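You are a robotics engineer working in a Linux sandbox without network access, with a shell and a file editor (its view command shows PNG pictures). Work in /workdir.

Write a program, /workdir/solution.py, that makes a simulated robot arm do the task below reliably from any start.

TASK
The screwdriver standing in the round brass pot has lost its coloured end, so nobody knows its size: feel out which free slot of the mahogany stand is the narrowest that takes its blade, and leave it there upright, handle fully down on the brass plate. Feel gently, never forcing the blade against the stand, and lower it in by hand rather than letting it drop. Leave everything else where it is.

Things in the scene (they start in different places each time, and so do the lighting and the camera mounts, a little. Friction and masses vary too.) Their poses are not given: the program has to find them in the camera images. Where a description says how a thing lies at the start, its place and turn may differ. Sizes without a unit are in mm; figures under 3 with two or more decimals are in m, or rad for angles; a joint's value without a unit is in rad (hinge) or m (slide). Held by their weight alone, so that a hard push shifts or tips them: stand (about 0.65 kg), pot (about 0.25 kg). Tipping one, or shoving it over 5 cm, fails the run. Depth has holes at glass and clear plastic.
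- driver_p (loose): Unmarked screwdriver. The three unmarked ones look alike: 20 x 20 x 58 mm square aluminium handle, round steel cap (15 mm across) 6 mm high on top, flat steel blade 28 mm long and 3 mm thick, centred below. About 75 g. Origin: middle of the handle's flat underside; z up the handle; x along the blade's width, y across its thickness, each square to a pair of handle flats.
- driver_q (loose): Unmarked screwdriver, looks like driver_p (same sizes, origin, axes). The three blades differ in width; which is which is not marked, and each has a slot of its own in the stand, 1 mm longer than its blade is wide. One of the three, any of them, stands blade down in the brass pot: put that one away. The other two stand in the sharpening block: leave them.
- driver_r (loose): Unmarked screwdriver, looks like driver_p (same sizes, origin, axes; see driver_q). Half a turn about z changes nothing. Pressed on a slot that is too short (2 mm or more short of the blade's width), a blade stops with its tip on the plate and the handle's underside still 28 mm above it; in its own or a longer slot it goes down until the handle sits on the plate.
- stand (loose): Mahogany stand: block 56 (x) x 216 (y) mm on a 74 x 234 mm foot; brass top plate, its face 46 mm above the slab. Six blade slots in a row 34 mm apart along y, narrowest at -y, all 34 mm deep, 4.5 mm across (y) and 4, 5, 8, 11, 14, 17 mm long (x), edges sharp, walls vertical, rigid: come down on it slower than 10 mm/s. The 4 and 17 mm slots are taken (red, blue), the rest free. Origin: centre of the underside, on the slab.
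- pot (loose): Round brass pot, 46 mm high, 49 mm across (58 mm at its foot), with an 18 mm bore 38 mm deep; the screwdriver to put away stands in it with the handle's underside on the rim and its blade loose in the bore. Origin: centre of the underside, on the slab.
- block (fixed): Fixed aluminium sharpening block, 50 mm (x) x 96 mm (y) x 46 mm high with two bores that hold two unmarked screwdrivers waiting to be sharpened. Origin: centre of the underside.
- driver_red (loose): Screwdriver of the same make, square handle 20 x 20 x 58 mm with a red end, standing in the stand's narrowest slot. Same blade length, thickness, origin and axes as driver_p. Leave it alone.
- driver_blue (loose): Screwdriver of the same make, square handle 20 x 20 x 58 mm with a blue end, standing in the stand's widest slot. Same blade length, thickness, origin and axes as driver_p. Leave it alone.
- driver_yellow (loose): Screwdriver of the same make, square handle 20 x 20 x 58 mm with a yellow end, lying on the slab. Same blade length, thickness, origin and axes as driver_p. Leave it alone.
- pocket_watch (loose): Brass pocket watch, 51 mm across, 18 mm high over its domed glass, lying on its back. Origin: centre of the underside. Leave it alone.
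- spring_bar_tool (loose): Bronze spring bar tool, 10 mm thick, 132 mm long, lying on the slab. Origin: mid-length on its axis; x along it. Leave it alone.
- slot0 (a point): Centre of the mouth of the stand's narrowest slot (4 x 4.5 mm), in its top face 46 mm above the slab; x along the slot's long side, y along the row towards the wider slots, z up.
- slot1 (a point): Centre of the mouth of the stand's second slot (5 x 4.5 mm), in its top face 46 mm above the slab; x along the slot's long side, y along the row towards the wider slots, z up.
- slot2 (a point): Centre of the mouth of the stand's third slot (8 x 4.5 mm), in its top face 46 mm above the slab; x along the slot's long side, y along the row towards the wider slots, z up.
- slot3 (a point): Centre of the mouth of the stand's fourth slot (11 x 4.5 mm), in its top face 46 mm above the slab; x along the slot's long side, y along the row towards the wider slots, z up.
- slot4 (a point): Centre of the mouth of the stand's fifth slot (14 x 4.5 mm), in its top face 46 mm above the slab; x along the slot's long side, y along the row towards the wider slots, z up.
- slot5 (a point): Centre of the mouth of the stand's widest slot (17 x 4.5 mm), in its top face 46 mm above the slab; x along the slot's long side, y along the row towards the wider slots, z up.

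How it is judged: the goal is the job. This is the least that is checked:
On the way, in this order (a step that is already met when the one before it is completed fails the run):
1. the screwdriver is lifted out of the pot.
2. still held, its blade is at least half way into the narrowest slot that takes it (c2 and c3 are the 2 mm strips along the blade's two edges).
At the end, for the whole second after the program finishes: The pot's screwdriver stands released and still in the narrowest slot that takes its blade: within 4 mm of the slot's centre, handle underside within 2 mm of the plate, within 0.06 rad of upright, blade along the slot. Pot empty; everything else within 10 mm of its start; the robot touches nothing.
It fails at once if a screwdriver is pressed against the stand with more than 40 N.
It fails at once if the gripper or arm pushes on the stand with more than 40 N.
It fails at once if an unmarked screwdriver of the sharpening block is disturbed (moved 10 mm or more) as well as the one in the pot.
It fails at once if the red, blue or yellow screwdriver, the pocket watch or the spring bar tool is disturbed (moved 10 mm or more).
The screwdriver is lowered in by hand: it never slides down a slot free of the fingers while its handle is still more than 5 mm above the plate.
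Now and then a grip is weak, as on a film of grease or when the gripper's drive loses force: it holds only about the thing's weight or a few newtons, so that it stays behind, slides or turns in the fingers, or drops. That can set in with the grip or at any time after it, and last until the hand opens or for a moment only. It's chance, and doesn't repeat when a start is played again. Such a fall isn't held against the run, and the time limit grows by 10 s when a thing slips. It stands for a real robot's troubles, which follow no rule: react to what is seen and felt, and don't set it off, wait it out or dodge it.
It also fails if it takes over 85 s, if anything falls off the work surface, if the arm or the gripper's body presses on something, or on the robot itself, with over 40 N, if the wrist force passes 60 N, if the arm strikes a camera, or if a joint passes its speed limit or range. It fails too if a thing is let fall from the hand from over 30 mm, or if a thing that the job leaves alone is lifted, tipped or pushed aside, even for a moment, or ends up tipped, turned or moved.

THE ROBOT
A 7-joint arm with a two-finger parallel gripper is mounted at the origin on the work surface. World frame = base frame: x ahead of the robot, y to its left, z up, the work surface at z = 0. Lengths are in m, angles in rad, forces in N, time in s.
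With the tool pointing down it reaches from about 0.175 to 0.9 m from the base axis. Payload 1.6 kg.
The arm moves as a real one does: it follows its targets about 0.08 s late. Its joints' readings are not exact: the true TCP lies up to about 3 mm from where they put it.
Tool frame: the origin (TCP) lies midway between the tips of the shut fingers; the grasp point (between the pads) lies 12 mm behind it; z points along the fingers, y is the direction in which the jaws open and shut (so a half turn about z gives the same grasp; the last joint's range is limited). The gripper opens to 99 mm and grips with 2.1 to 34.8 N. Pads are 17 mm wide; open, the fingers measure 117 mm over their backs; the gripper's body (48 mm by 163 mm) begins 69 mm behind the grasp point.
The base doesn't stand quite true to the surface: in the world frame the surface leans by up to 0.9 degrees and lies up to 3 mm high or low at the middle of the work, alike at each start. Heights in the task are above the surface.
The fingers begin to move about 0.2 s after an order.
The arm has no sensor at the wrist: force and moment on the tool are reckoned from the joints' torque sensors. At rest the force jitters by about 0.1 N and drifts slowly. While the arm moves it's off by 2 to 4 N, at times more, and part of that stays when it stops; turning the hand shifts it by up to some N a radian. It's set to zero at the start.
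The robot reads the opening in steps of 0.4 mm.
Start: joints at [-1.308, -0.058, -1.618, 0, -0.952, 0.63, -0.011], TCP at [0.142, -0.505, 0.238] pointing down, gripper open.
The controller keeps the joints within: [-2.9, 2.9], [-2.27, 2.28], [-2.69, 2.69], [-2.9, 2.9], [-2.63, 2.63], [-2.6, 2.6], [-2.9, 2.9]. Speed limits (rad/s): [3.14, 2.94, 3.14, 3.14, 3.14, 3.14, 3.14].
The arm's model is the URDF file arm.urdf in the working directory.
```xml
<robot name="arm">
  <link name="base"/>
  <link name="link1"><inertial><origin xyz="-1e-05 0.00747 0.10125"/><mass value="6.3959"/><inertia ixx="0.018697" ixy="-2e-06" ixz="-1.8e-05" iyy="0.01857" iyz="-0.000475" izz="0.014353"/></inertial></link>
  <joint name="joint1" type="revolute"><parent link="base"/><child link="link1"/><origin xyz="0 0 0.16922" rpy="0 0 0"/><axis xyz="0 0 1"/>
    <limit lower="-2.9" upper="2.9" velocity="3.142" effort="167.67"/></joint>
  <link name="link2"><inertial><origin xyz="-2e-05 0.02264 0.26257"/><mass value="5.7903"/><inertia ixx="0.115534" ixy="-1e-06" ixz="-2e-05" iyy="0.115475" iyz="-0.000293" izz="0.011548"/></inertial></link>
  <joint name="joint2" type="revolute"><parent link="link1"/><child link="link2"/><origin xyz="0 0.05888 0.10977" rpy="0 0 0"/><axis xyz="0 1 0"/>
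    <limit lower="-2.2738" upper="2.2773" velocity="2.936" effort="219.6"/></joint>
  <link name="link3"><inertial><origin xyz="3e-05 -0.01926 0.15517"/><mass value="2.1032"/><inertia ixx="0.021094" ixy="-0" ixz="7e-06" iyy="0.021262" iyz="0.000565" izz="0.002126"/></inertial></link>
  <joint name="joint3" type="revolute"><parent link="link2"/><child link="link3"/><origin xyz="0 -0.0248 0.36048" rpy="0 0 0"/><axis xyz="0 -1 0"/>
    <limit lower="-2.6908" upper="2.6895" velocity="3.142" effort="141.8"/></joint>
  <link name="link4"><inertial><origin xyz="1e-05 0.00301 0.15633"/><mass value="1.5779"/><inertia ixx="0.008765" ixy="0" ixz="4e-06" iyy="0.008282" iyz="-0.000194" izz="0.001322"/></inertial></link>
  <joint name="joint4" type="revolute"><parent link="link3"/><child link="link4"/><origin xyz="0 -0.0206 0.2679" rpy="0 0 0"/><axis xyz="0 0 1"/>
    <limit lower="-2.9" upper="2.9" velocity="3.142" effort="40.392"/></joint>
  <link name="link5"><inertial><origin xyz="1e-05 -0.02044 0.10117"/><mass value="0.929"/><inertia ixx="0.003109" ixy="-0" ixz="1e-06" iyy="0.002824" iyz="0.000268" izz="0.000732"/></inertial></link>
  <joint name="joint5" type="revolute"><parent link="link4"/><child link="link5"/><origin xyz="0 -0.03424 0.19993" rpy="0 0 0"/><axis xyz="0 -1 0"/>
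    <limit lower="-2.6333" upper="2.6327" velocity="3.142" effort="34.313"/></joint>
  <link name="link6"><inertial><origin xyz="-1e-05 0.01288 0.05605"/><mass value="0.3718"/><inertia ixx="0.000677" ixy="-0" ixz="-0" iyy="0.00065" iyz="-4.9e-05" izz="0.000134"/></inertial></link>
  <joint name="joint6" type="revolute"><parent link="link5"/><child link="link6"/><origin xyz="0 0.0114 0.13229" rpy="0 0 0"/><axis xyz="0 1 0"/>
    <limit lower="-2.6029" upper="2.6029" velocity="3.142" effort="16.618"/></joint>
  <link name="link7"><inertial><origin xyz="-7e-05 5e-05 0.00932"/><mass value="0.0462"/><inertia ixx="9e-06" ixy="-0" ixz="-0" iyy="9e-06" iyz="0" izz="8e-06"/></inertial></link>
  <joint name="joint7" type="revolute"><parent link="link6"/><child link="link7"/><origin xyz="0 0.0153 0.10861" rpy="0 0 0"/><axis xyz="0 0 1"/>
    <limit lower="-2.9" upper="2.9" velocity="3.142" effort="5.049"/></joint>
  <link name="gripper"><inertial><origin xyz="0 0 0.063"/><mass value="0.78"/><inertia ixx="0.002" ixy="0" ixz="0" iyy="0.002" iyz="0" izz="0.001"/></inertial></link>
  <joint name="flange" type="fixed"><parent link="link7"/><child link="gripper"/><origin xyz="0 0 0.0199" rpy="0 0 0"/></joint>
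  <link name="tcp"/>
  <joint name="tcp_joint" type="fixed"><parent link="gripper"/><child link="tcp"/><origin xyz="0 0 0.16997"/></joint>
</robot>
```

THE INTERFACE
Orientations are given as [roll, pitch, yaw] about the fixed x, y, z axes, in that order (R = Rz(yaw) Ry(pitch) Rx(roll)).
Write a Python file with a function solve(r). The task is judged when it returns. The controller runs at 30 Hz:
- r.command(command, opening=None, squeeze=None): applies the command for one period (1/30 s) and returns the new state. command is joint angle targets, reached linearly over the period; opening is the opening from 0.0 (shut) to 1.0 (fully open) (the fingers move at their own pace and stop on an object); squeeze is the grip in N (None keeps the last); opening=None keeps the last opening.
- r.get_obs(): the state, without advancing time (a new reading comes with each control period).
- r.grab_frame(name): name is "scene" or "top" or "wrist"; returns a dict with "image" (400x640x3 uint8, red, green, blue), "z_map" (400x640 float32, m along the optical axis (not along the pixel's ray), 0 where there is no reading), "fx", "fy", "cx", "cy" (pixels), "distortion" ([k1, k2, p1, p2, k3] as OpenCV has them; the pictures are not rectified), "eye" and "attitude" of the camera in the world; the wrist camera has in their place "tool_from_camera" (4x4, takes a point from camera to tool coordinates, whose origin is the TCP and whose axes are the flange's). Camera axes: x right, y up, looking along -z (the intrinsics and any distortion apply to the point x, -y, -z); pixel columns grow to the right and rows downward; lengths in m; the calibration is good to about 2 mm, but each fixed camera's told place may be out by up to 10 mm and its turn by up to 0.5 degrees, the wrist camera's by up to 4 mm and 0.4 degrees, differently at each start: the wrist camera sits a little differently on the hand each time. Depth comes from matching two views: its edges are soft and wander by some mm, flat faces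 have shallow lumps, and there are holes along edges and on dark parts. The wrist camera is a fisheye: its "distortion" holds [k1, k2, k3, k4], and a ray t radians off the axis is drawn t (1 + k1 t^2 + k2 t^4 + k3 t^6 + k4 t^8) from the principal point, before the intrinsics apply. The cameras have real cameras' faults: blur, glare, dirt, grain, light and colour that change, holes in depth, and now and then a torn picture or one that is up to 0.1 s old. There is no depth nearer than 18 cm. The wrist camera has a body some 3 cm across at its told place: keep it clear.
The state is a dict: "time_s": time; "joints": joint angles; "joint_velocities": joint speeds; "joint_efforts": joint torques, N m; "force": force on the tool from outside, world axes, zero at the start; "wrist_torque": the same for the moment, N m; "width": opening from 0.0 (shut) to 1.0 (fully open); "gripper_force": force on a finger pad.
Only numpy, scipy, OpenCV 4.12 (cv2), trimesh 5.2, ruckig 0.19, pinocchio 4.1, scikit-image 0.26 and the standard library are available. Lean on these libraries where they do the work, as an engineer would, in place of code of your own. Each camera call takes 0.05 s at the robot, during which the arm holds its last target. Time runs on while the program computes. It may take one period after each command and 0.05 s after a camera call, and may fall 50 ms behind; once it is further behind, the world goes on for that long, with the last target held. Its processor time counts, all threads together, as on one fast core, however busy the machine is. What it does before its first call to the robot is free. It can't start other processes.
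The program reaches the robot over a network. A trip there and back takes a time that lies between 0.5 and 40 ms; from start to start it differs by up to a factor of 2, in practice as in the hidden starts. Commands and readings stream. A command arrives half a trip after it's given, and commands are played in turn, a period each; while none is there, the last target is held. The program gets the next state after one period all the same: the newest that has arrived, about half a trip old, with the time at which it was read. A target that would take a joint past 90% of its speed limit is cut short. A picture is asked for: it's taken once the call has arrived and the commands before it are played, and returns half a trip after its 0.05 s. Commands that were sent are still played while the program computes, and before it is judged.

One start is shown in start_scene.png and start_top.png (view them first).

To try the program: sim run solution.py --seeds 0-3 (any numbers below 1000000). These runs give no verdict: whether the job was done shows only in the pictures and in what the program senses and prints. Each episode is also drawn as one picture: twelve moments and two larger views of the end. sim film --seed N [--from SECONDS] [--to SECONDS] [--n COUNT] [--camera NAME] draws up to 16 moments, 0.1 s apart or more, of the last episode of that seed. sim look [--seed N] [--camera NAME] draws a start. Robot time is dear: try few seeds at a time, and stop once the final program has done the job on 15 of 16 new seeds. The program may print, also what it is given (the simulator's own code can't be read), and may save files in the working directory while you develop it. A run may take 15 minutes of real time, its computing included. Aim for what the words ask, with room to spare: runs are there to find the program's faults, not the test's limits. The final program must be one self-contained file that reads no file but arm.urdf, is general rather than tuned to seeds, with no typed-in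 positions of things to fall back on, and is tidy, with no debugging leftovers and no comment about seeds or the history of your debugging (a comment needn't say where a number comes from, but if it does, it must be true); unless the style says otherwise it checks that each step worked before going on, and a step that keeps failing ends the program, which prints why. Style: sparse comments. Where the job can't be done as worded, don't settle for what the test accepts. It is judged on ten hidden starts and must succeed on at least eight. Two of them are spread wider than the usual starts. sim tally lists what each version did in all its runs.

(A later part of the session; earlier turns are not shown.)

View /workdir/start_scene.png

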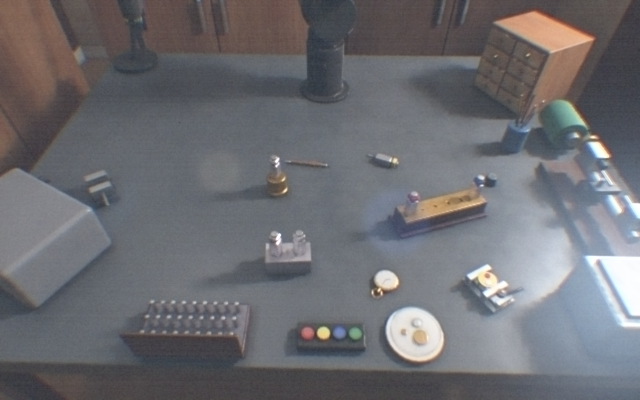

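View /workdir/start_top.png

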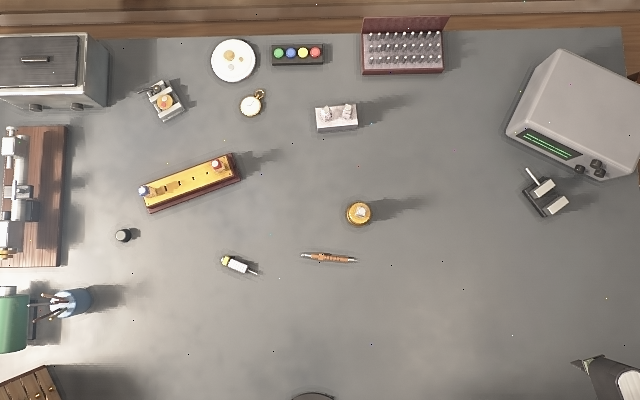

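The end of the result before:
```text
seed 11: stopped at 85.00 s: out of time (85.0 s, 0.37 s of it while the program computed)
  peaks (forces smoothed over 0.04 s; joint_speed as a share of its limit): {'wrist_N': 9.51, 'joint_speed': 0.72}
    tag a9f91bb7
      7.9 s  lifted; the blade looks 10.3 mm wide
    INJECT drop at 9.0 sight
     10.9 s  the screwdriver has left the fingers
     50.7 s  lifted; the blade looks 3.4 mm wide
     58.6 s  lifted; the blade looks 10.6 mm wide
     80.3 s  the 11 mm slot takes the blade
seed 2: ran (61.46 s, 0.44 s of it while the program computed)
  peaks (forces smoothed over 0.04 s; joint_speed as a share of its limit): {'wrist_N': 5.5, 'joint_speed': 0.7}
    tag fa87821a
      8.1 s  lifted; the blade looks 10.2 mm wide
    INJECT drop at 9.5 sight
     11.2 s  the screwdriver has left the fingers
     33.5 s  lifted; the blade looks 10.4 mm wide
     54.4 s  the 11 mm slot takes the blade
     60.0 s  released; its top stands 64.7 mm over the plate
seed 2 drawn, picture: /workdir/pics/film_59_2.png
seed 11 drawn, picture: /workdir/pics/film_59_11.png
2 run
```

```bash
cd /workdir && wc -l solution.py && awk 'length>120' solution.py | head; grep -n DBG solution.py; python -c "import solution"; sim tally | tail -20
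```

```bash
cd /workdir && sed -n 1,560p solution.py
```

```bash
cd /workdir && sed -n 560,1100p solution.py
```

```text
1091 solution.py
versions 1-3: 15 runs
version 4, dev/run.py: 3 runs, on seeds 3-5; peak wrist force 28 N, highest fall 0 mm, largest shift of a thing to be left alone 1 mm
version 5, dev/run.py: 8 runs, on seeds 6-13; peak wrist force 6 N, highest fall 0 mm, largest shift of a thing to be left alone 0 mm
version 6, dev/run.py: 3 runs, on seeds 4711,123456,900001; peak wrist force 6 N, highest fall 0 mm, largest shift of a thing to be left alone 0 mm
version 7, dev/run.py: 3 runs, on seeds 14-16; peak wrist force 17 N, highest fall 0 mm, largest shift of a thing to be left alone 2 mm
version 8, dev/run.py: 2 runs, on seeds 14,16; peak wrist force 4 N, highest fall 0 mm, largest shift of a thing to be left alone 0 mm
version 9, dev/run.py: 4 runs, on seeds 2-5; peak wrist force 10 N, highest fall 107 mm, largest shift of a thing to be left alone 0 mm
version 10, dev/run.py: 5 runs, on seeds 5-9; peak wrist force 8 N, highest fall 118 mm, largest shift of a thing to be left alone 1 mm
version 11, dev/run.py: 3 runs, on seeds 6,16-17; peak wrist force 5 N, highest fall 0 mm, largest shift of a thing to be left alone 1 mm
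version 12, dev/run.py: 4 runs, on seeds 10-13; peak wrist force 6 N, highest fall 0 mm, largest shift of a thing to be left alone 0 mm
version 13, dev/run.py: 4 runs, on seeds 9-11,13; peak wrist force 6 N, highest fall 117 mm, largest shift of a thing to be left alone 0 mm
version 14, dev/run.py: 3 runs, on seeds 9,11,13; peak wrist force 20 N, highest fall 114 mm, largest shift of a thing to be left alone 0 mm
version 15, dev/run.py: 2 runs, on seeds 2,11; peak wrist force 10 N, highest fall 110 mm, largest shift of a thing to be left alone 0 mm
The program as it stands hasn't run.
```

```text
"""Take the screwdriver from the pot and feel out the narrowest slot that takes it.

The handle is gripped with the hand leaning, so that the wrist camera sees the blade's broad face
and the slot in one picture. The free slots are then tried by touch from the narrowest upwards.

Frames are 4x4 matrices. A driver frame has its origin at the blade's tip, x along its width,
y towards the wrist camera and z up the handle. The stand frame lies in the middle of the
plate's face, with y along the row towards the end that the camera is on.
"""
from itertools import product

import cv2
import numpy as np
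import pinocchio as pin
import ruckig
from numpy.linalg import inv, norm
from scipy import ndimage
from scipy.spatial.transform import Rotation

cv2.setNumThreads(1)

MM = 1e-3
DT = 1 / 30
MAX_OPENING = 99 * MM
SQUEEZE = 34.0
JOINT_SPEED = 2.3
MAX_TWIST = 2.6

BLADE_LENGTH, BLADE_THICKNESS = 28 * MM, 3 * MM
HANDLE_WIDTH, HANDLE_LENGTH, CAP_HEIGHT = 20 * MM, 58 * MM, 6 * MM
DRIVER_LENGTH = BLADE_LENGTH + HANDLE_LENGTH + CAP_HEIGHT
PLATE_HEIGHT = 46 * MM
SLOT_WIDTH, SLOT_PITCH = 4.5 * MM, 34 * MM
SLOT_LENGTHS = np.array([5, 8, 11, 14]) * MM
SLOT_Y = (np.arange(4) - 1.5) * SLOT_PITCH

LEAN = np.radians(20)
GRIP_HEIGHT = BLADE_LENGTH + 42 * MM
APPROACH = 52 * MM
CARRY_HEIGHT = 92 * MM
HOVER = 8 * MM
CREEP = 3.5 * MM  # per second
TOUCH = 2.5  # N
SEARCH = np.array([(0, 0), (0, 0), (0, 1.3), (0, -1.3), (0.9, 0), (-0.9, 0)]) * MM
# Leans of the hand from upright towards the cap of a lying screwdriver.
STANDING_SLANTS = np.radians([35, 45, 25])
CRAMPED_SLANTS = np.radians([-20, 0, -35, 15])

MODEL = pin.buildModelFromUrdf("arm.urdf")
DATA = MODEL.createData()
TCP = MODEL.getFrameId("tcp")


class Failed(Exception):
    """The job can't go on."""


class Dropped(Exception):
    """The screwdriver has left the fingers."""


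class Regrip(Exception):
    """The screwdriver is still held, but needs a fresh grip."""


class Resight(Exception):
    """The screwdriver is still held, but its blade must be measured again."""


# Geometry

def shift(x=0.0, y=0.0, z=0.0):
    T = np.eye(4)
    T[:3, 3] = x, y, z
    return T


def turn(axes, angles):
    T = np.eye(4)
    T[:3, :3] = Rotation.from_euler(axes, angles).as_matrix()
    return T


def apply(T, points):
    return np.asarray(points) @ T[:3, :3].T + T[:3, 3]


def heading(T):
    return np.arctan2(T[1, 0], T[0, 0])


def wrap(angle):
    return (angle + np.pi) % (2 * np.pi) - np.pi


def bearing(T):
    return np.arctan2(T[1, 3], T[0, 3])


def twist(tool):
    """How far the hand is turned about the vertical from the middle of its last joint's range."""
    return wrap(np.arctan2(-tool[0, 1], tool[1, 1]) - bearing(tool))


def grip_pose(lean=LEAN, height=GRIP_HEIGHT):
    """The tool in the driver frame."""
    return shift(z=height) @ turn("yz", [np.pi + lean, np.pi / 2]) @ shift(z=12 * MM)


def overhead(tool):
    return shift(z=0.2 - tool[2, 3]) @ tool


def box_points(xs, ys, zs):
    return np.stack(np.meshgrid(xs, ys, zs), -1).reshape(-1, 3) * MM


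# The gripper's body, the wrist camera and the wrist, in the tool frame.
HAND = np.r_[box_points([-24, 0, 24], np.linspace(-82, 82, 17), [-81, -105, -130, -160]),
             box_points([-103, -85, -67, -45], [-15, 5, 25], [-131, -149, -167]),
             box_points([-55, 0, 55], [-55, 0, 55], [-200, -240, -280, -320])]

# Where the arm is out of the top camera's way.
PARKED = turn("z", -1.15) @ shift(0.36, 0, 0.25) @ turn("z", -np.pi / 2) @ grip_pose(0, 0)


def fit_slab(points):
    """Coefficients of z = a x + b y + c for the plane that most points lie on."""
    A = np.c_[points[:, :2], np.ones(len(points))]
    plane = np.array([0, 0, np.median(points[:, 2])])
    for tolerance in (20 * MM, 8 * MM, 4 * MM, 3 * MM):
        near = abs(points[:, 2] - A @ plane) < tolerance
        plane = np.linalg.lstsq(A[near], points[near, 2], rcond=None)[0]
    return plane


def on_slab(plane, xy, yaw=0.0):
    """Frame standing square on a plane."""
    tilt = turn("xy", [plane[1], -plane[0]])
    return shift(*xy, plane @ [*xy, 1]) @ tilt @ turn("z", yaw)


def grid(xs, ys, z=0.0):
    return np.dstack([*np.meshgrid(xs, ys), np.full((len(ys), len(xs)), z)])


def peak(values):
    """Index of the maximum, between samples."""
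    i = int(np.clip(np.argmax(values), 1, len(values) - 2))
    a, b, c = values[i - 1:i + 2]
    return i + np.clip(0.5 * (a - c) / min(a - 2 * b + c, -1e-9), -1, 1)


def forward(q):
    pin.framesForwardKinematics(MODEL, DATA, np.asarray(q))
    return DATA.oMf[TCP].homogeneous.copy()


def inverse(T, q):
    q = q.copy()
    for _ in range(40):
        now = forward(q)
        error = np.r_[T[:3, 3] - now[:3, 3], pin.log3(T[:3, :3] @ now[:3, :3].T)]
        if abs(error).max() < 2e-6:
            return q
        J = pin.computeFrameJacobian(MODEL, DATA, q, TCP, pin.LOCAL_WORLD_ALIGNED)
        q += J.T @ np.linalg.solve(J @ J.T + 1e-6 * np.eye(6), error)
    raise Failed("a pose is out of reach")


def plan(q, goal, speed, acceleration, pace=1.0):
    """Joint targets for a straight move of the TCP."""
    start = forward(q)
    travel = goal[:3, 3] - start[:3, 3]
    yaw = twist(goal) + bearing(goal) - twist(start) - bearing(start)
    tilt = pin.log3(start[:3, :3].T @ pin.exp3(np.array([0, 0, -yaw])) @ goal[:3, :3])
    length = max(norm(travel), 0.2 * np.hypot(yaw, norm(tilt)), 1e-6)
    request, profile = ruckig.InputParameter(1), ruckig.Trajectory(1)
    request.target_position = [length]
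    request.max_velocity, request.max_acceleration = [speed], [acceleration]
    request.max_jerk = [8 * acceleration]
    ruckig.Ruckig(1).calculate(request, profile)
    path = [q]
    for t in np.linspace(0, profile.duration, int(profile.duration / pace / DT) + 2)[1:]:
        share = profile.at_time(t)[0][0] / length
        T = shift(*(start[:3, 3] + share * travel))
        T[:3, :3] = pin.exp3(np.array([0, 0, share * yaw])) @ start[:3, :3] @ pin.exp3(share * tilt)
        path.append(inverse(T, path[-1]))
    path = np.array(path)
    if (abs(path) > MODEL.upperPositionLimit - 0.03).any():
        raise Failed("a move would take a joint out of its range")
    excess = abs(np.diff(path, axis=0)).max() / DT / JOINT_SPEED
    return plan(q, goal, speed, acceleration, 0.95 * pace / excess) if excess > 1 else path[1:]


# Cameras

def pixel_rays(frame):
    """Each pixel's ray in camera coordinates, scaled to unit depth."""
    v, u = np.indices(frame["z_map"].shape)
    K = np.array([[frame["fx"], 0, frame["cx"]], [0, frame["fy"], frame["cy"]], [0, 0, 1]])
    undistort = cv2.fisheye.undistortPoints if "tool_from_camera" in frame else cv2.undistortPoints
    pixels = np.dstack([u, v]).reshape(-1, 1, 2).astype(float)
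    x, y = undistort(pixels, K, np.asarray(frame["distortion"], float)).reshape(-1, 2).T
    return np.stack([x, -y, -np.ones_like(x)], -1).reshape(*u.shape, 3).astype(np.float32)


def median3(a, b, c):
    return np.maximum(np.minimum(a, b), np.minimum(np.maximum(a, b), c))


class View:
    """The median of three frames, which gets rid of torn ones and of some grain."""

    def __init__(self, frames, rays, camera, tool=None):
        self.image = median3(*(f["image"] for f in frames)).astype(np.float32)
        self.depth = median3(*(f["z_map"] for f in frames))
        self.lens, self.rays, self.camera, self.tool = frames[0], rays, camera, tool

    def cloud(self, frame=np.eye(4), stride=1):
        depth = self.depth[::stride, ::stride]
        points = self.rays[::stride, ::stride][depth > 0] * depth[depth > 0, None]
        return apply(inv(frame) @ self.camera, points)

    def slab(self):
        points = self.cloud(stride=6)
        return fit_slab(points[abs(points[:, 2]) < 25 * MM])

    def sample(self, frame, points, layer=None, method=cv2.INTER_CUBIC):
        """What the wrist camera shows at a grid of points given in a frame."""
        x, y, z = np.moveaxis(apply(inv(self.camera) @ frame, points), -1, 0)
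        radius = np.hypot(x, y) + 1e-12
        t = np.arctan2(radius, -z)
        scale = t * np.polyval([*self.lens["distortion"][::-1], 1], t * t) / radius
        u = self.lens["cx"] + self.lens["fx"] * x * scale
        v = self.lens["cy"] - self.lens["fy"] * y * scale
        return cv2.remap(self.image if layer is None else layer, u.astype(np.float32),
                         v.astype(np.float32), method, borderMode=cv2.BORDER_REPLICATE)


# Finding things

class HeightMap:
    """Heights above the slab within the arm's reach, from the top camera."""
    CELL = 3 * MM
    CORNER = np.array([0.15, -0.6])
    SHAPE = (260, 400)
    MAX_MISFIT = 16.5 * MM

    def __init__(self, view):
        points = view.cloud()
        cells = self.cells(points)
        inside = ((cells >= 0) & (cells < self.SHAPE)).all(1)
        points, cells = points[inside], cells[inside]
        self.slab = fit_slab(points[::20])
        heights = np.full(self.SHAPE, -1, np.float32)
        np.maximum.at(heights, tuple(cells.T), self.above_slab(points))
        nearest = ndimage.distance_transform_edt(heights == -1, return_distances=False, return_indices=True)
        self.heights = heights[tuple(nearest)].clip(-0.05, 0.2)

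    def cells(self, points):
        return np.floor((points[:, :2] - self.CORNER) / self.CELL).astype(int)

    def above_slab(self, points):
        return points[:, 2] - points[:, :2] @ self.slab[:2] - self.slab[2]

    def height_at(self, site):
        i, j = self.cells(site[None, :3, 3])[0]
        return self.heights[max(i - 4, 0):i + 5, max(j - 4, 0):j + 5].max()

    def clearance(self, points):
        """Least height of points over anything that stands within about a centimetre of them."""
        cells = self.cells(points).clip(0, np.array(self.SHAPE) - 1)
        return (self.above_slab(points) - cv2.dilate(self.heights, np.ones((7, 7)))[tuple(cells.T)]).min()

    def find_newcomer(self, before, near):
        """Frame on the slab under the screwdriver that has appeared near a point since an earlier map."""
        rise = (self.heights - cv2.dilate(before.heights, np.ones((3, 3)))).clip(0, 20 * MM)
        rise[cv2.dilate(self.heights, np.ones((15, 15))) > 0.14] = 0
        places = (np.moveaxis(np.indices(self.SHAPE), 0, -1) + 0.5) * self.CELL + self.CORNER
        rise = cv2.GaussianBlur(rise, (0, 0), 3.5) * (norm(places - near, axis=2) < 0.3)
        if rise.max() < 4.5 * MM:
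            raise Failed("the fallen screwdriver is not to be seen")
        return on_slab(self.slab, places[np.unravel_index(rise.argmax(), self.SHAPE)])

    def match(self, shape, mask):
        """Misfit and place of the best fit of a shape, softened as the camera's depth is."""
        shape = cv2.GaussianBlur(shape.astype(np.float32), (0, 0), 1.5)
        cost = cv2.matchTemplate(self.heights.clip(0, 80 * MM), shape.clip(0, 80 * MM), cv2.TM_SQDIFF,
                                 mask=mask.astype(np.float32)) / mask.sum()
        best = np.unravel_index(np.argmin(cost), cost.shape)
        return np.sqrt(abs(cost[best])), (best + np.array(shape.shape) / 2) * self.CELL + self.CORNER

    def find_pot(self):
        radius = np.hypot(*np.mgrid[-16:17, -16:17]) * self.CELL
        misfit, xy = self.match(50 * MM * (radius < 27 * MM) + 65 * MM * (radius < 13 * MM), radius < 45 * MM)
        return on_slab(self.slab, xy) if misfit < self.MAX_MISFIT else None

    def find_stand(self):
        i, j = np.mgrid[-44:45, -44:45] * self.CELL
        fits = []
        for yaw in np.arange(-np.pi / 2, np.pi / 2, 0.08):
            x, y = np.cos(yaw) * i + np.sin(yaw) * j, np.cos(yaw) * j - np.sin(yaw) * i
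            shape = (PLATE_HEIGHT * ((abs(x) < 30 * MM) & (abs(y) < 110 * MM))
                     + 65 * MM * (np.hypot(x, abs(y) - 2.5 * SLOT_PITCH) < 13 * MM))
            fits.append((*self.match(shape, (abs(x) < 45 * MM) & (abs(y) < 122 * MM)), yaw))
        misfit, xy, yaw = min(fits, key=lambda fit: fit[0])
        return on_slab(self.slab, xy, yaw) @ shift(z=PLATE_HEIGHT) if misfit < self.MAX_MISFIT else None


def find_handle(view, site):
    """Driver frame of the screwdriver standing near a site, seen from straight above; else None."""
    floor = on_slab(view.slab(), site[:2, 3])
    points = view.cloud(floor)
    points = points[abs(points[:, 2] - 0.108) < 16 * MM]
    centre = np.zeros(2)
    for radius in (36 * MM, 20 * MM, 18 * MM):
        top = points[norm(points[:, :2] - centre, axis=1) < radius]
        if len(top) < 400:
            return None
        centre = top[:, :2].mean(0)
    yaw = np.angle(-np.sum(((top[:, :2] - centre) @ [1, 1j]) ** 4)) / 4
    return floor @ shift(*centre, np.percentile(top[:, 2], 85) - DRIVER_LENGTH) @ turn("z", yaw)


def find_bore(view, driver):
    """Offset of the pot's centre from the screwdriver standing in it, in the driver frame."""
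    points = view.cloud(driver)
    rim = points[(abs(points[:, 2] - BLADE_LENGTH) < 4 * MM) & (norm(points[:, :2], axis=1) < 33 * MM)]
    if len(rim) < 500:
        return np.zeros(2)
    centre = np.array(cv2.minAreaRect(rim[:, :2].astype(np.float32))[0])
    return centre if norm(centre) < 7 * MM else np.zeros(2)


def find_lying(view, site):
    """Driver frame, y upwards, of a screwdriver lying near a site on the slab or on the plate; else None."""
    floor = on_slab(view.slab(), site[:2, 3])
    points = view.cloud(floor)
    points = points[(abs(points[:, :2]) < 89 * MM).all(1)]
    heights = np.full((180, 180), -1, np.float32)
    np.maximum.at(heights, tuple((points[:, 1::-1] / MM + 90).astype(int).T), points[:, 2])
    heights = np.where(heights == -1, cv2.dilate(heights, np.ones((3, 3))), heights)
    disc, found = cv2.getStructuringElement(cv2.MORPH_ELLIPSE, (11, 11)), []
    for support in (0, PLATE_HEIGHT):
        band = ((heights > support + 15 * MM) & (heights < support + 34 * MM)).astype(np.uint8)
        band = cv2.morphologyEx(cv2.medianBlur(band, 5), cv2.MORPH_OPEN, disc)
        for outline in cv2.findContours(band, cv2.RETR_EXTERNAL, cv2.CHAIN_APPROX_NONE)[0]:
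            centre, size, angle = cv2.minAreaRect(outline)
            if 15 < min(size) < 29 and 48 < max(size) < 76:
                yaw = np.radians(angle) + (size[0] < size[1]) * np.pi / 2
                found.append(((np.array(centre) - 89.5) * MM, yaw))
    if not found:
        return None
    centre, yaw = min(found, key=lambda blob: norm(blob[0]))
    middle = floor @ shift(*centre) @ turn("z", yaw)
    x, y, z = view.cloud(middle).T
    top = np.median(z[(abs(x) < 15 * MM) & (abs(y) < 6 * MM)])
    blade = (abs(y) < 5 * MM) & (abs(z - top + 8 * MM) < 7 * MM) & (abs(abs(x) - 46 * MM) < 9 * MM)
    if np.sign(x[blade]).sum() < 0:
        middle = middle @ turn("z", np.pi)
    return (middle @ shift(BLADE_LENGTH + HANDLE_LENGTH / 2 + 2 * MM, 0, top - HANDLE_WIDTH / 2)
            @ turn("xz", [np.pi / 2, -np.pi / 2]))


def is_bare(points, lying):
    """Whether nothing but slab is seen where a screwdriver and the fingers around it would be."""
    x, y, z = apply(inv(lying), points).T
    bounds = (-30 * MM, 30 * MM), (-10 * MM, DRIVER_LENGTH + 10 * MM)
    counts = [np.histogram2d(x[chosen], z[chosen], (10, 18), bounds)[0] for chosen in (y < -6 * MM, y >= -6 * MM)]
    return (counts[0] > 0).mean() > 0.97 and counts[1].sum() < 10


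def measure_blade(views, held):
    """The blade's width and the corrected driver frame in the tool, or None if no blade shows.

    The first view must have a distant background. Depth gives the rough outline and the face's
    distance; the edges that all the pictures share give the exact outline.
    """
    step = 0.25 * MM
    xs, zs = np.arange(-64, 65) * step, np.arange(-140, 161) * step
    first = views[0]
    driver = first.tool @ held
    points = first.cloud(driver)
    points = points[(abs(points[:, 0]) < 12 * MM) & (abs(points[:, 1]) < 16 * MM) & (abs(points[:, 2]) < 35 * MM)]
    if len(points) < 40:
        return None
    face_x = np.median(points[points[:, 2] < np.percentile(points[:, 2], 3) + 15 * MM, 0])
    middle = abs(xs - face_x) < 1.5 * MM
    near = (first.depth < 35 * MM - apply(inv(first.camera) @ driver, [0, 0, 0])[2]).astype(np.float32)

    def face(y):
        return grid(xs, zs, y)[..., [0, 2, 1]]

    def silhouette(y):
        shape = first.sample(driver, face(y), near, cv2.INTER_LINEAR)
        return shape, int(np.argmin(np.cumsum(shape[:, middle].mean(1) - 0.5)))

    shape, tip = silhouette(BLADE_THICKNESS / 2)
    for _ in range(2):
        core = (abs(points[:, 0] - face_x) < 1.5 * MM) & (abs(points[:, 2] - zs[tip] - 9 * MM) < 5 * MM)
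        if core.sum() < 8:
            return None
        face_y = np.median(points[core, 1])
        shape, tip = silhouette(face_y)
    if not 12 < tip < len(zs) - 60:
        return None
    outline = shape[tip + 8:tip + 48].mean(0) * (abs(xs - face_x) < 10 * MM)
    centre = np.average(np.arange(len(xs)), weights=outline + 1e-9)
    half = outline.sum() / 2

    across, along = 0, 0
    for view in views:
        picture = view.sample(view.tool @ held, face(face_y))
        picture /= picture[tip - 8:tip + 48].mean() + 1
        across += norm(ndimage.gaussian_filter(picture, (5, 1.2, 0), order=(0, 1, 0)), axis=2) ** 0.7
        along += norm(ndimage.gaussian_filter(picture, (1.5, 3, 0), order=(1, 0, 0)), axis=2) ** 0.7
    sides, offset = across[tip + 8:tip + 44].mean(0), np.arange(len(xs)) - centre
    sides *= np.exp(-((abs(offset) - half + 3) / 9) ** 2)
    left, right = peak(sides * (offset < -2)), peak(sides * (offset > 2))
    end = along[:, int(left) + 2:max(int(right) - 1, int(left) + 3)].mean(1)
    tip = peak(end * (abs(np.arange(len(zs)) - tip - 2) < 12))
    x, z = xs[0] + step * (left + right) / 2, zs[0] + step * tip
    return (right - left) * step, held @ shift(x, face_y - BLADE_THICKNESS / 2, z)


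def handle_profile(view, held):
    """The light and dark ribs along the handle's near face, every 0.2 mm."""
    points = grid(np.arange(-6, 7) * MM, np.arange(0, 100, 0.2) * MM, HANDLE_WIDTH / 2)[..., [0, 2, 1]]
    grey = view.sample(view.tool @ held, points).mean((1, 2))
    ribs = ndimage.gaussian_filter1d(grey, 2) - ndimage.gaussian_filter1d(grey, 10)
    return (ribs / (ndimage.gaussian_filter1d(abs(ribs), 25) + 1)).astype(np.float32)


def handle_slide(before, after, hidden=0.0):
    """How far the handle has slid up between two profiles, and how well they match.

    What lies less than `hidden` above the tip is left out.
    """
    step = 0.2 * MM
    start, stop = round(max(hidden, BLADE_LENGTH - 2 * MM) / step), 400
    if stop - start < 90:
        return 0.0, 1.0
    match = cv2.matchTemplate(after[:, None], before[start:stop, None], cv2.TM_CCOEFF_NORMED).ravel()
    best = peak(match - 0.1 * (abs(np.arange(len(match)) - start) > 15))
    return (best - start) * step, match[round(best)]


def measure_slot(view, stand, centre, length):
    """Centre of a slot in the stand frame, from its two ends and its edge nearest the camera.

    The far edge is no guide, as the lit wall under it shows.
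    """
    step = 0.1 * MM
    half, middle = round(length / 2 / step), round(length / 2 / step) + 45
    xs, ys = np.arange(-middle, middle + 1) * step, np.arange(-45, 96) * step
    grey = view.sample(stand @ shift(*centre), grid(xs, ys)).mean(2)
    columns, x = np.arange(len(xs)), middle
    for _ in range(2):
        inner = grey[:, round(x) - half + 8:round(x) + half - 7].mean(1)
        rise = ndimage.gaussian_filter1d(inner, 4, order=1)
        near = peak(rise * (abs(ys - SLOT_WIDTH / 2) < 3 * MM))
        row = round(near)
        # Dividing by the brass just in front evens out shadows; the cap at 1 takes out glints.
        shade = np.minimum(grey[row - 28:row - 8].mean(0) / (grey[row + 10:row + 30].mean(0) + 1), 1)
        slope = ndimage.gaussian_filter1d(shade, 3, order=1)
        x = half + np.argmax(np.maximum(slope[2 * half:], 0) ** 0.5 + np.maximum(-slope[:-2 * half], 0) ** 0.5)
        left, right = (peak(side * slope * (abs(columns - x - side * half) < 9)) for side in (-1, 1))
    if shade[x - half + 8:x + half - 7].mean() > 0.92 or abs(right - left - 2 * half) > 12 or abs(x - middle) > 35:
        return None
    # Light bleeds over the near edge as it does over the ends, whose true distance is known.
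    near += np.clip(half - (right - left) / 2, 0, 4)
    return np.asarray(centre) + (xs[0] + step * (left + right) / 2, ys[0] + step * near - SLOT_WIDTH / 2)


def find_slots(view, stand):
    """The stand frame set on the row of free slots and each slot's y in it, or None."""
    stand = on_slab(view.slab(), stand[:2, 3], heading(stand)) @ shift(z=PLATE_HEIGHT)
    step = 0.5 * MM
    x, y, _ = np.moveaxis(grid(np.arange(-22, 23) * step, np.arange(-116, 117) * step), -1, 0)
    row = sum((abs(x) < length / 2) & (abs(y - at) < SLOT_WIDTH / 2) for length, at in zip(SLOT_LENGTHS, SLOT_Y))
    row = cv2.GaussianBlur(row.astype(np.float32), (0, 0), 1.2)
    grey = view.sample(stand, grid(np.arange(-80, 81) * step, np.arange(-166, 167) * step)).mean(2)
    grey = cv2.GaussianBlur(grey, (0, 0), 1)
    lit = cv2.morphologyEx(grey, cv2.MORPH_CLOSE, np.ones((17, 1)))
    dark = (lit - grey) / (lit + 10)
    fits = []
    for yaw in np.arange(-0.14, 0.15, 0.02):
        turned = cv2.warpAffine(dark, cv2.getRotationMatrix2D((80, 166), np.degrees(yaw), 1), dark.shape[::-1])
        for ys, pattern in ((SLOT_Y, row), (-SLOT_Y, row[::-1])):
            _, score, _, at = cv2.minMaxLoc(cv2.matchTemplate(turned, pattern, cv2.TM_CCOEFF_NORMED))
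            fits.append((score, yaw, ys, (np.array(at) - (58, 50)) * step))
    score, yaw, ys, xy = max(fits, key=lambda fit: fit[0])
    if score < 0.5:
        return None
    stand = stand @ turn("z", yaw) @ shift(*xy)
    seen = {y: measure_slot(view, stand, (0, y), length) for y, length in zip(ys, SLOT_LENGTHS)}
    seen = {y: xy for y, xy in seen.items() if xy is not None}
    return stand @ row_through(seen) if len(seen) > 2 else stand, ys


def row_through(seen):
    """Correction of the stand frame, from measured slot centres keyed by their nominal y."""
    if not seen:
        return np.eye(4)
    ys, points = np.array(list(seen)), np.array(list(seen.values()))
    yaw = -np.polyfit(ys, points[:, 0], 1)[0] if len(seen) > 1 else 0.0
    return shift(*points.mean(0)) @ turn("z", yaw) @ shift(y=-ys.mean())


# The robot

class Robot:
    def __init__(self, link):
        self.link = link
        self.state = link.get_obs()
        self.q = np.array(self.state["joints"])
        self.opening = MAX_OPENING
        self.holding = False
        self.last_held_at = self.q
        self.rays = {}
        self.mount_error = np.eye(4)

    @property
    def target(self):
        return forward(self.q)

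    @property
    def tool(self):
        return forward(self.state["joints"])

    @property
    def gap(self):
        return self.state["width"] * MAX_OPENING

    def step(self, q):
        self.q = q
        self.state = self.link.command(q, opening=self.opening / MAX_OPENING, squeeze=SQUEEZE)
        if self.holding and self.gap > 10 * MM:
            self.last_held_at = q

    def check_hold(self):
        if self.holding and self.gap < 10 * MM:
            self.holding = False
            raise Dropped("the screwdriver has left the fingers")

    def rest(self, seconds):
        for _ in range(round(seconds / DT)):
            self.step(self.q)
        self.check_hold()

    def can_reach(self, *goals):
        """Whether the arm can go through poses in turn, staying well inside its joints' ranges."""
        q = self.q
        for goal in goals:
            try:
                q = plan(q, goal, 0.6, 1.3)[-1]
            except Failed:
                return False
            if (abs(q) > MODEL.upperPositionLimit - 0.25).any():
```

```text
            if (abs(q) > MODEL.upperPositionLimit - 0.25).any():
                return False
        return True

    def move(self, goal, speed=0.4, acceleration=None):
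        for q in plan(self.q, goal, speed, acceleration or (0.7 if self.holding else 1.3)):
            self.step(q)
        self.check_hold()

    def rise_to(self, height):
        if height > self.target[2, 3]:
            self.move(shift(z=height - self.target[2, 3]) @ self.target, speed=0.2)

    def feel(self, site, distance, speed, limit):
        """Creep down a site's z axis; True if an upward force rose by the limit and stopped the hand.

        The reading wanders as the arm moves, so it is compared with its recent past.
        """
        up, start = site[:3, 2], self.target
        forces = [up @ self.state["force"]] * 10
        for along in [*np.arange(speed * DT, distance, speed * DT), *[distance] * 6]:
            self.step(inverse(shift(*(-along * up)) @ start, self.q))
            self.check_hold()
            forces.append(up @ self.state["force"])
            if forces[-1] - np.median(forces[-24:-4]) > limit or forces[-1] - forces[0] > limit + 6:
                self.q = inverse(shift(*(up * (up @ (self.tool - self.target)[:3, 3]))) @ self.target, self.q)
                return True
        return False

    def close(self):
        self.opening = 0.0
        for _ in range(45):
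            self.step(self.q)
            if self.state["gripper_force"] > 1.5 or self.gap < 10 * MM:
                break
        self.rest(0.2)
        self.holding, self.last_held_at = abs(self.gap - HANDLE_WIDTH) < 2 * MM, self.q
        return self.holding

    def open(self, opening):
        self.holding, self.opening = False, opening
        for _ in range(45):
            self.step(self.q)
            if self.gap > opening - 3 * MM:
                return
        raise Failed("the fingers do not open")

    def look(self, name="wrist", settle=0.25):
        self.rest(settle)
        frames, joints = [], []
        for _ in range(3):
            frames.append(self.link.grab_frame(name))
            self.state = self.link.get_obs()
            joints.append(self.state["joints"])
        first = frames[0]
        if name not in self.rays:
            self.rays[name] = pixel_rays(first)
        if name == "wrist":
            tool = forward(np.mean(joints, axis=0))
            return View(frames, self.rays[name], tool @ self.mount_error @ first["tool_from_camera"], tool)
        return View(frames, self.rays[name], shift(*first["eye"]) @ turn("xyz", first["attitude"]))


# The job

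class Job:
    def __init__(self, link):
        self.robot = Robot(link)
        self.map, self.mapped_pot, self.stand = self.survey()
        self.map_error = np.eye(4)
        self.pot = None  # the driver frame of a screwdriver standing in the middle of the pot
        self.slot_y = SLOT_Y
        self.held = inv(grip_pose())  # the driver frame in the tool
        self.width = self.ribs = None
        self.slid = 0.0
        self.first_slot = 0

    def survey(self):
        for wait in (0, 1, 2):
            heights = HeightMap(self.robot.look("top", settle=wait))
            pot, stand = heights.find_pot(), heights.find_stand()
            if pot is not None and stand is not None:
                return heights, pot, stand
        raise Failed(f"the top camera does not show the {'pot' if pot is None else 'stand'}")

    def log(self, message):
        print(f"{self.robot.state['time_s']:5.1f} s  {message}")

    def bring(self, site, x=0.0, y=0.0, z=0.0, **pace):
        """Move the blade's tip to a place given in a site's frame."""
        self.robot.move(site @ shift(x, y, z) @ inv(self.held), **pace)

    def tip_in(self, site):
        return (inv(site) @ self.robot.tool @ self.held)[:3, 3]

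    def rise_clear(self):
        tip = (self.robot.target @ self.held)[2, 3]
        self.robot.rise_to(self.robot.target[2, 3] - tip + self.stand[2, 3] + CARRY_HEIGHT)

    def hand_clears(self, tool):
        return self.map.clearance(apply(self.map_error @ tool, HAND)) > 5 * MM

    def look_down(self, site, yaw, height=0.18):
        """Look from straight above a site, with the camera on the y side of the given heading."""
        self.robot.move(shift(*site[:2, 3], height) @ turn("z", yaw) @ shift(y=-76 * MM) @ grip_pose(0, 0), speed=0.6)
        return self.robot.look()

    def square_to(self, driver, yaw):
        """The driver frame's quarter turns that the last joint can reach, nearest a heading first."""
        sites = [driver @ turn("z", k * np.pi / 2) for k in range(4)]
        return sorted((site for site in sites if abs(twist(site @ grip_pose())) < MAX_TWIST),
                      key=lambda site: (not self.hand_clears(site @ grip_pose()), abs(wrap(heading(site) - yaw))))

    # At the pot

    def locate_in_pot(self):
        """Find the handle from two sides, which also shows how far off the camera is mounted."""
        self.robot.opening = 50 * MM
        mapped = self.mapped_pot
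        for _ in range(3):
            first_view = self.look_down(mapped, bearing(mapped) - np.pi / 2 - 0.4)
            first = find_handle(first_view, mapped)
            if first is None:
                continue
            second_view = self.look_down(first, heading(self.square_to(first, heading(self.stand))[0]))
            second = find_handle(second_view, first)
            if second is None:
                continue
            R1, R2 = first_view.tool[:2, :2], second_view.tool[:2, :2]
            error = np.linalg.solve(R1 - R2, first[:2, 3] - second[:2, 3])
            if norm(error) < 9 * MM:
                break
        else:
            raise Failed("the screwdriver in the pot can't be made out")
        self.robot.mount_error = shift(*-error)
        slab = (first_view.slab() + second_view.slab()) / 2
        driver = on_slab(slab, second[:2, 3] - R2 @ error, heading(second))
        driver[2, 3] = second[2, 3]
        self.pot = driver @ shift(*find_bore(second_view, second))
        self.map_error = shift(*(mapped - on_slab(slab, self.pot[:2, 3]))[:3, 3])
        self.stand = inv(self.map_error) @ self.stand
        return driver

    def pick(self, driver):
        """Lift a standing screwdriver, firmly gripped and with its blade's broad face to the camera."""
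        robot, widths, side = self.robot, [np.inf, np.inf], 0
        site = self.square_to(driver, heading(robot.target @ inv(grip_pose())))[0]
        for tries_left in range(4, -1, -1):
            self.held = inv(grip_pose())
            if abs(self.tip_in(site)[2]) > 20 * MM:
                self.bring(site, z=APPROACH)
            self.bring(site, speed=0.15)
            robot.rest(0.15)
            if not robot.close():
                raise Dropped("the fingers did not close square on the handle")
            self.bring(site, z=BLADE_LENGTH + 45 * MM, speed=0.15)
            widths[side], held = measure_blade([robot.look()], self.held) or (0.0, None)
            edge_on = held is None or widths[side] < min(widths[1 - side], 5.5 * MM)
            self.log(f"lifted; the blade looks {widths[side] / MM:.1f} mm wide")
            if not edge_on:
                self.width = widths[side]
                self.accept(held, 6.5 * MM)
                if robot.state["gripper_force"] > 0.85 * SQUEEZE or tries_left < 2:
                    return
                self.log("the grip has lost force")
            site = self.put_back()
            if edge_on:
                self.bring(site, z=APPROACH)
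                site = next(other for other in self.square_to(site, heading(self.stand))
                            if abs(np.sin(heading(other) - heading(site))) > 0.9)
                side = 1 - side
        raise Failed("the blade's broad face does not show")

    def accept(self, held, tolerance):
        """Take over a measured driver frame; one far from what was expected means a slip."""
        _, y, z = (grip_pose() @ held)[:3, 3]
        turned = abs((inv(self.held) @ held)[1, 3]) > tolerance
        self.held, self.slid = held, z
        if turned:
            self.held = held @ turn("x", np.arctan2(y, GRIP_HEIGHT - z))
            raise Regrip("the screwdriver has turned in the fingers")
        if abs(z) > 12 * MM:
            raise Regrip("the screwdriver has slid in the fingers")

    def put_back(self):
        """Stand the held screwdriver in the pot and let go; returns where it stands."""
        robot = self.robot
        pot = self.pot @ turn("z", heading(robot.target @ self.held) - heading(self.pot))
        if norm(self.tip_in(pot)[:2]) > 12 * MM:
            self.rise_clear()
            self.bring(pot, z=self.tip_in(pot)[2])
        for y in np.array([0, 4, -4, 8, -8]) * MM:
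            self.bring(pot, 0, y, BLADE_LENGTH + 7 * MM, speed=0.15)
            robot.rest(0.1)
            if not robot.feel(pot, 16 * MM, 15 * MM, 3.5):
                if not robot.feel(pot, 14 * MM, 30 * MM, 5):
                    robot.feel(pot, 11 * MM, 10 * MM, 2)
                tip = self.tip_in(pot)
                if tip[2] < 14 * MM:
                    robot.open(50 * MM)
                    return pot @ shift(*tip[:2])
            self.bring(pot, 0, y, BLADE_LENGTH + 7 * MM, speed=0.1)
        raise Failed("the blade does not go back into the pot")

    # After a fall

    def look_in_pot(self):
        """Back off with the hand open; returns the frame of the screwdriver in the pot, or None."""
        self.robot.open(50 * MM)
        self.robot.rise_to(0.18)
        yaw = np.clip(twist(self.robot.target), -2, 2) + bearing(self.pot) - np.pi / 2
        return find_handle(self.look_down(self.pot, yaw), self.pot)

    def find_again(self):
        driver = self.look_in_pot()
        if driver is None:
            raise Dropped("the screwdriver did not stay in the pot")
        return driver

    def recover(self):
        """Find the screwdriver that has left the fingers and have it stand again; returns its frame."""
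        robot = self.robot
        lost_at = (forward(robot.last_held_at) @ self.held)[:2, 3]
        if norm(lost_at - self.pot[:2, 3]) < 40 * MM and (driver := self.look_in_pot()) is not None:
            return driver
        robot.open(50 * MM)
        robot.rise_to(0.2)
        robot.move(PARKED, speed=0.7)
        now = HeightMap(robot.look("top", settle=0.1))
        if now.height_at(self.map_error @ self.pot) > 80 * MM:
            return self.find_again()
        site = inv(self.map_error) @ now.find_newcomer(self.map, lost_at)
        view = self.look_down(site, heading(self.stand), height=0.21)
        driver = find_handle(view, site)
        if driver is not None:
            x, y, _ = abs(apply(inv(self.stand), driver[:3, 3]))
            if x < 12 * MM and y < 1.8 * SLOT_PITCH:
                return driver  # it has fallen into a free slot
        lying = find_lying(view, site)
        if lying is None:
            raise Failed("the fallen screwdriver lies where it can't be made out")
        points = view.cloud(stride=2)
        grip = self.slanted_grip(lying, points, STANDING_SLANTS)
        if grip is None:
            lying, grip = self.lay_in_the_open(lying, points, view.slab())
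        self.stand_up(lying, grip)
        return self.find_again()

    def slanted_grip(self, lying, points, slants):
        """A grip on a lying screwdriver for which there is room, as the tool in its frame; else None."""
        x, y, z = apply(inv(lying), points).T
        beside = (abs(abs(x) - 20 * MM) < 5 * MM) & (y > 3 * MM)
        y, z = y[beside], z[beside]
        for slant, height, flip in product(slants, np.array([60, 47, 72]) * MM, (0, np.pi)):
            reach = 12 * MM * np.cos(slant) + 8.5 * MM * abs(np.sin(slant))
            grip = shift(y=reach + 2 * MM - HANDLE_WIDTH / 2) @ grip_pose(np.pi / 2 - slant, height) @ turn("z", flip)
            overhang = np.tan(slant) * y / 2
            under_fingers = abs(z - height - overhang) < 15 * MM + abs(overhang)
            tool = lying @ grip
            if (under_fingers.sum() < 12 and abs(twist(tool)) < MAX_TWIST and self.hand_clears(tool)
                    and self.robot.can_reach(overhead(tool), tool)):
                return grip
        return None

    def lift_lying(self, lying, grip):
        robot, floor, tool = self.robot, lying @ turn("x", -np.pi / 2), lying @ grip
        self.held = inv(grip)
        robot.opening = 30 * MM
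        robot.move(overhead(tool), speed=0.6)
        robot.move(shift(z=20 * MM) @ tool, speed=0.25, acceleration=0.5)
        robot.rest(0.1)
        # The finger tips find the surface that it lies on, or a low ledge beside it.
        robot.feel(floor, 28 * MM, 9 * MM, 3)
        robot.move(shift(z=2 * MM) @ robot.target, speed=0.05)
        too_high = robot.target[2, 3] - tool[2, 3]
        if too_high > 14 * MM:
            raise Failed("something is in the way of the fallen screwdriver")
        if too_high > 5 * MM:
            self.held = inv(robot.target) @ lying
        if not robot.close():
            raise Dropped("the fingers missed the fallen screwdriver")
        robot.move(overhead(tool), speed=0.3)

    def lay_in_the_open(self, lying, points, slab):
        """Move a hemmed-in screwdriver to bare slab; returns its frame there and a grip to stand it up with."""
        robot = self.robot
        first_grip = self.slanted_grip(lying, points, CRAMPED_SLANTS)
        for distance, direction in product((0.05, 0.08, 0.11, 0.15), np.arange(12) * np.pi / 6):
            xy = lying[:2, 3] + distance * np.array([np.cos(direction), np.sin(direction)])
            spot = shift(*xy, slab @ [*xy, 1] + HANDLE_WIDTH / 2) @ shift(*-lying[:3, 3]) @ lying
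            if first_grip is not None and is_bare(points, spot) and self.hand_clears(spot @ first_grip):
                grip = self.slanted_grip(spot, points, STANDING_SLANTS)
                if grip is not None:
                    break
        else:
            raise Failed("there is no room to grip the fallen screwdriver")
        self.lift_lying(lying, first_grip)
        tool = spot @ inv(self.held)
        robot.move(overhead(tool))
        robot.move(shift(z=9 * MM) @ tool, speed=0.25, acceleration=0.5)
        robot.rest(0.1)
        robot.feel(np.eye(4), 16 * MM, 10 * MM, TOUCH)
        robot.open(30 * MM)
        robot.rise_to(0.2)
        return spot, grip

    def stand_up(self, lying, grip):
        """Pick up a lying screwdriver and stand it in the pot."""
        robot, tool = self.robot, lying @ grip
        self.lift_lying(lying, grip)
        upright = [self.pot @ turn("z", k * np.pi / 8) for k in range(16)]
        # The arm is most at ease with the hand leaning to one side of its reach.
        for pot in sorted(upright, key=lambda pot: abs(twist(pot @ grip) - np.copysign(1.5, twist(tool)))):
            if self.hand_clears(pot @ grip) and robot.can_reach(pot @ shift(z=0.12) @ grip, pot @ grip):
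                break
        else:
            raise Failed("there is no room to stand the screwdriver in the pot")
        self.bring(pot, z=0.12)
        self.put_back()

    # At the stand

    def choose_end(self):
        """Put the camera on the end of the row from which the likely slots are not hidden.

        Returns True if that changes the end.
        """
        other = self.stand @ turn("z", np.pi)
        wrong_end = (self.width < SLOT_LENGTHS[1] + 0.8 * MM) != (self.slot_y[-1] > 0)
        if wrong_end and self.robot.can_reach(other @ shift(z=CARRY_HEIGHT) @ grip_pose()):
            self.stand, self.slot_y = other, -self.slot_y
            return True
        return False

    def sight(self):
        """Carry the screwdriver to the stand; measure the row of slots and the blade there."""
        robot = self.robot
        self.rise_clear()
        self.choose_end()
        side = np.copysign(1, self.tip_in(self.stand)[0])
        for x, y in ((60, -10), (-60, -10), (75, -30), (-45, 0)):
            self.bring(self.stand, side * x * MM, y * MM, CARRY_HEIGHT)
            overview = robot.look()
            row = find_slots(overview, self.stand)
            if row is not None:
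                self.stand, self.slot_y = row
                if not self.choose_end():
                    break
        else:
            raise Failed("the slots are not to be seen")
        # From here the blade shows against bare brass, between the two farthest slots.
        camera = (inv(overview.tool @ self.held) @ overview.camera)[:3, 3]
        self.bring(self.stand, *[side * 7 * MM, -29 * MM, 0] + camera * 70 * MM / camera[2])
        view = robot.look()
        blade = measure_blade([overview, view], self.held)
        if blade is None:
            raise Regrip("the blade is not where it should be")
        self.width = blade[0]
        self.accept(blade[1], 3 * MM)
        self.ribs = handle_profile(view, self.held)
        slide, match = handle_slide(handle_profile(overview, self.held), self.ribs)
        if abs(slide) > 1 * MM and match > 0.7:
            raise Resight("the screwdriver slipped between two looks")

    def track(self, view):
        """Follow the handle's sliding in the fingers; returns how far it rose since the last look."""
        _, y, z = self.tip_in(self.stand)
        _, camera_y, camera_z = (inv(self.stand) @ view.camera)[:3, 3]
        # The screwdriver at the near end of the row may hide the foot of the held one.
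        edge_y, edge_z = 2.5 * SLOT_PITCH - HANDLE_WIDTH / 2, HANDLE_LENGTH + CAP_HEIGHT
        hidden = edge_z - z - (edge_y - y - HANDLE_WIDTH / 2) * (camera_z - edge_z) / max(camera_y - edge_y, MM)
        slide, match = handle_slide(self.ribs, handle_profile(view, self.held), hidden + 3 * MM)
        # Where glare spoils the match, the force alone has to do.
        if match < 0.55 or abs(slide) < 0.35 * MM:
            slide = 0.0
        if slide:
            self.held, self.slid = self.held @ shift(z=slide), self.slid + slide
            self.log(f"the handle slid {slide / MM:.1f} mm in the fingers")
        if self.slid > 15 * MM:
            raise Regrip("the screwdriver has slid too far in the fingers")
        if hidden < BLADE_LENGTH or slide:
            self.ribs = handle_profile(view, self.held)
        return slide

    def hover(self, xy, z):
        """Hold the tip over a point of the plate and look.

        It arrives from above, so that the joints' backlash is taken up as it will be going down.
        """
        self.bring(self.stand, *xy, z + 5 * MM, speed=0.2, acceleration=0.6)
        self.bring(self.stand, *xy, z, speed=0.03, acceleration=0.3)
        view = self.robot.look(settle=0.35)
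        if abs(self.track(view)) > 1 * MM:
            raise Resight("the screwdriver has slipped in the air, and may have turned")
        return view

    def lower(self, z, speed, limit=TOUCH):
        """Lower the tip to a height over the plate; True if it meets resistance on the way.

        A weak grip gives way before the force is felt, so the handle is watched too.
        """
        tip = (inv(self.stand) @ self.robot.target @ self.held)[2, 3]
        stopped = self.robot.feel(self.stand, max(tip - z, 0), speed, limit)
        return self.track(self.robot.look(settle=0.1)) > 0.5 * MM or stopped

    def withdraw(self, xy):
        self.bring(self.stand, *xy, 4 * MM, speed=0.05, acceleration=0.4)

    def touch_plate(self):
        """Find the plate's exact height by touching bare brass."""
        xy = 0, -SLOT_PITCH
        self.hover(xy, 14 * MM)
        self.bring(self.stand, *xy, 4.5 * MM, speed=0.05, acceleration=0.3)
        if not any(self.lower(z * MM, CREEP) for z in (-2, -5, -8)):
            raise Regrip("the plate is not where it should be")
        self.stand = self.stand @ shift(z=self.tip_in(self.stand)[2])
        self.withdraw(xy)

    def aim(self, k, seen):
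        """Hover over slot k and return its centre in the stand frame."""
        y = self.slot_y[k]
        guess = apply(row_through(seen), [0, y, 0])[:2]
        view = self.hover(guess, HOVER)
        # The nearest slot is hidden by the screwdriver next to it.
        centre = measure_slot(view, self.stand, guess, SLOT_LENGTHS[k]) if y < SLOT_PITCH else None
        if centre is None:
            return guess
        seen[y] = centre
        return centre

    def enters(self, xy):
        """Lower the tip gently at a point; True if it goes in, else it is raised again."""
        self.bring(self.stand, *xy, 2.5 * MM, speed=0.02, acceleration=0.15)
        if not any(self.lower(z * MM, CREEP) for z in (-2, -5)):
            return True
        depth = -self.tip_in(self.stand)[2]
        self.withdraw(xy)
        if depth > 2 * MM:
            raise Resight("the tip is stopped lower than the plate was felt to be")
        return False

    def is_snug(self, xy):
        """With the tip in a slot: has it too little play along the slot to suit a shorter one?"""
        self.withdraw(xy)
        return not any(self.enters(xy + (x * MM, 0)) for x in (2.1, -2.1)) and self.enters(xy)

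    def seat(self):
        """Lower the screwdriver until its handle is felt on the plate."""
        robot = self.robot
        for _ in range(4):
            before = robot.state["force"]
            met = self.lower(2.5 * MM - BLADE_LENGTH, 8 * MM, 4) or self.lower(-2 * MM - BLADE_LENGTH, CREEP)
            if met and abs(BLADE_LENGTH + self.tip_in(self.stand)[2]) < 1.2 * MM:
                return
            # It binds: ease off, giving way to the side.
            push = (robot.state["force"] - before)[:2]
            robot.move(shift(*0.25 * MM * push / max(norm(push), 1), 1.5 * MM) @ robot.target, speed=0.02)
            robot.rest(0.2)
        raise Regrip("the handle does not come down on the plate")

    def feel_for(self, k, seen, offsets):
        """The point at which slot k takes the blade, or None."""
        for n, offset in enumerate(offsets):
            if n < 2:
                centre = self.aim(k, seen)
            if self.enters(centre + offset):
                return centre + offset
        return None

    def fit(self):
        """Try the slots from the narrowest up and seat the screwdriver in the first that takes it."""
        seen, doubt = {}, False
        for k in range(self.first_slot, len(SLOT_Y)):
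            name = f"the {SLOT_LENGTHS[k] / MM:.0f} mm slot"
            # A refusal by a slot that looks long enough may be a near miss, so feel around it.
            looks_right = self.width < SLOT_LENGTHS[k] + 0.8 * MM
            xy = self.feel_for(k, seen, SEARCH if looks_right else SEARCH[:1])
            if xy is None:
                self.log(f"{name} refuses the blade")
                doubt |= looks_right
                if not doubt:
                    self.first_slot = k
            elif doubt and not self.is_snug(xy):
                raise Regrip(f"the blade is loose in {name}")
            else:
                self.log(f"{name} takes the blade")
                return self.seat()
        self.first_slot = 0
        raise Regrip("no slot takes the blade")

    def release(self):
        """Let go, back off and see that the screwdriver stands on the plate."""
        xy = self.tip_in(self.stand)[:2]
        self.robot.open(36 * MM)
        self.bring(self.stand, *xy, 60 * MM, speed=0.2)
        points = self.robot.look().cloud(self.stand @ shift(*xy))
        heights = points[norm(points[:, :2], axis=1) < 6 * MM, 2]
        if len(heights) < 50:
            self.log("released, but the camera can't confirm that it stands")
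        elif abs(np.percentile(heights, 70) - HANDLE_LENGTH - CAP_HEIGHT) > 5 * MM:
            raise Dropped("the screwdriver does not stand in its slot")
        else:
            self.log(f"released; its top stands {np.percentile(heights, 70) / MM:.1f} mm over the plate")

    def stand_again(self, trouble):
        """Get the screwdriver standing free after a slip or a fall; returns its frame."""
        if isinstance(trouble, Dropped):
            return self.recover()
        self.put_back()
        return self.find_again()

    def run(self):
        driver, trouble = self.locate_in_pot(), None
        for _ in range(6):
            try:
                if not isinstance(trouble, Resight):
                    self.pick(self.stand_again(trouble) if trouble else driver)
                self.sight()
                self.touch_plate()
                self.fit()
                return self.release()
            except (Resight, Regrip, Dropped) as error:
                trouble = error
                self.log(trouble)
        raise Failed(f"too many tries; in the last, {trouble}")


def solve(r):
    try:
        Job(r).run()
    except Failed as reason:
        print(f"Stopped: {reason}.")
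```

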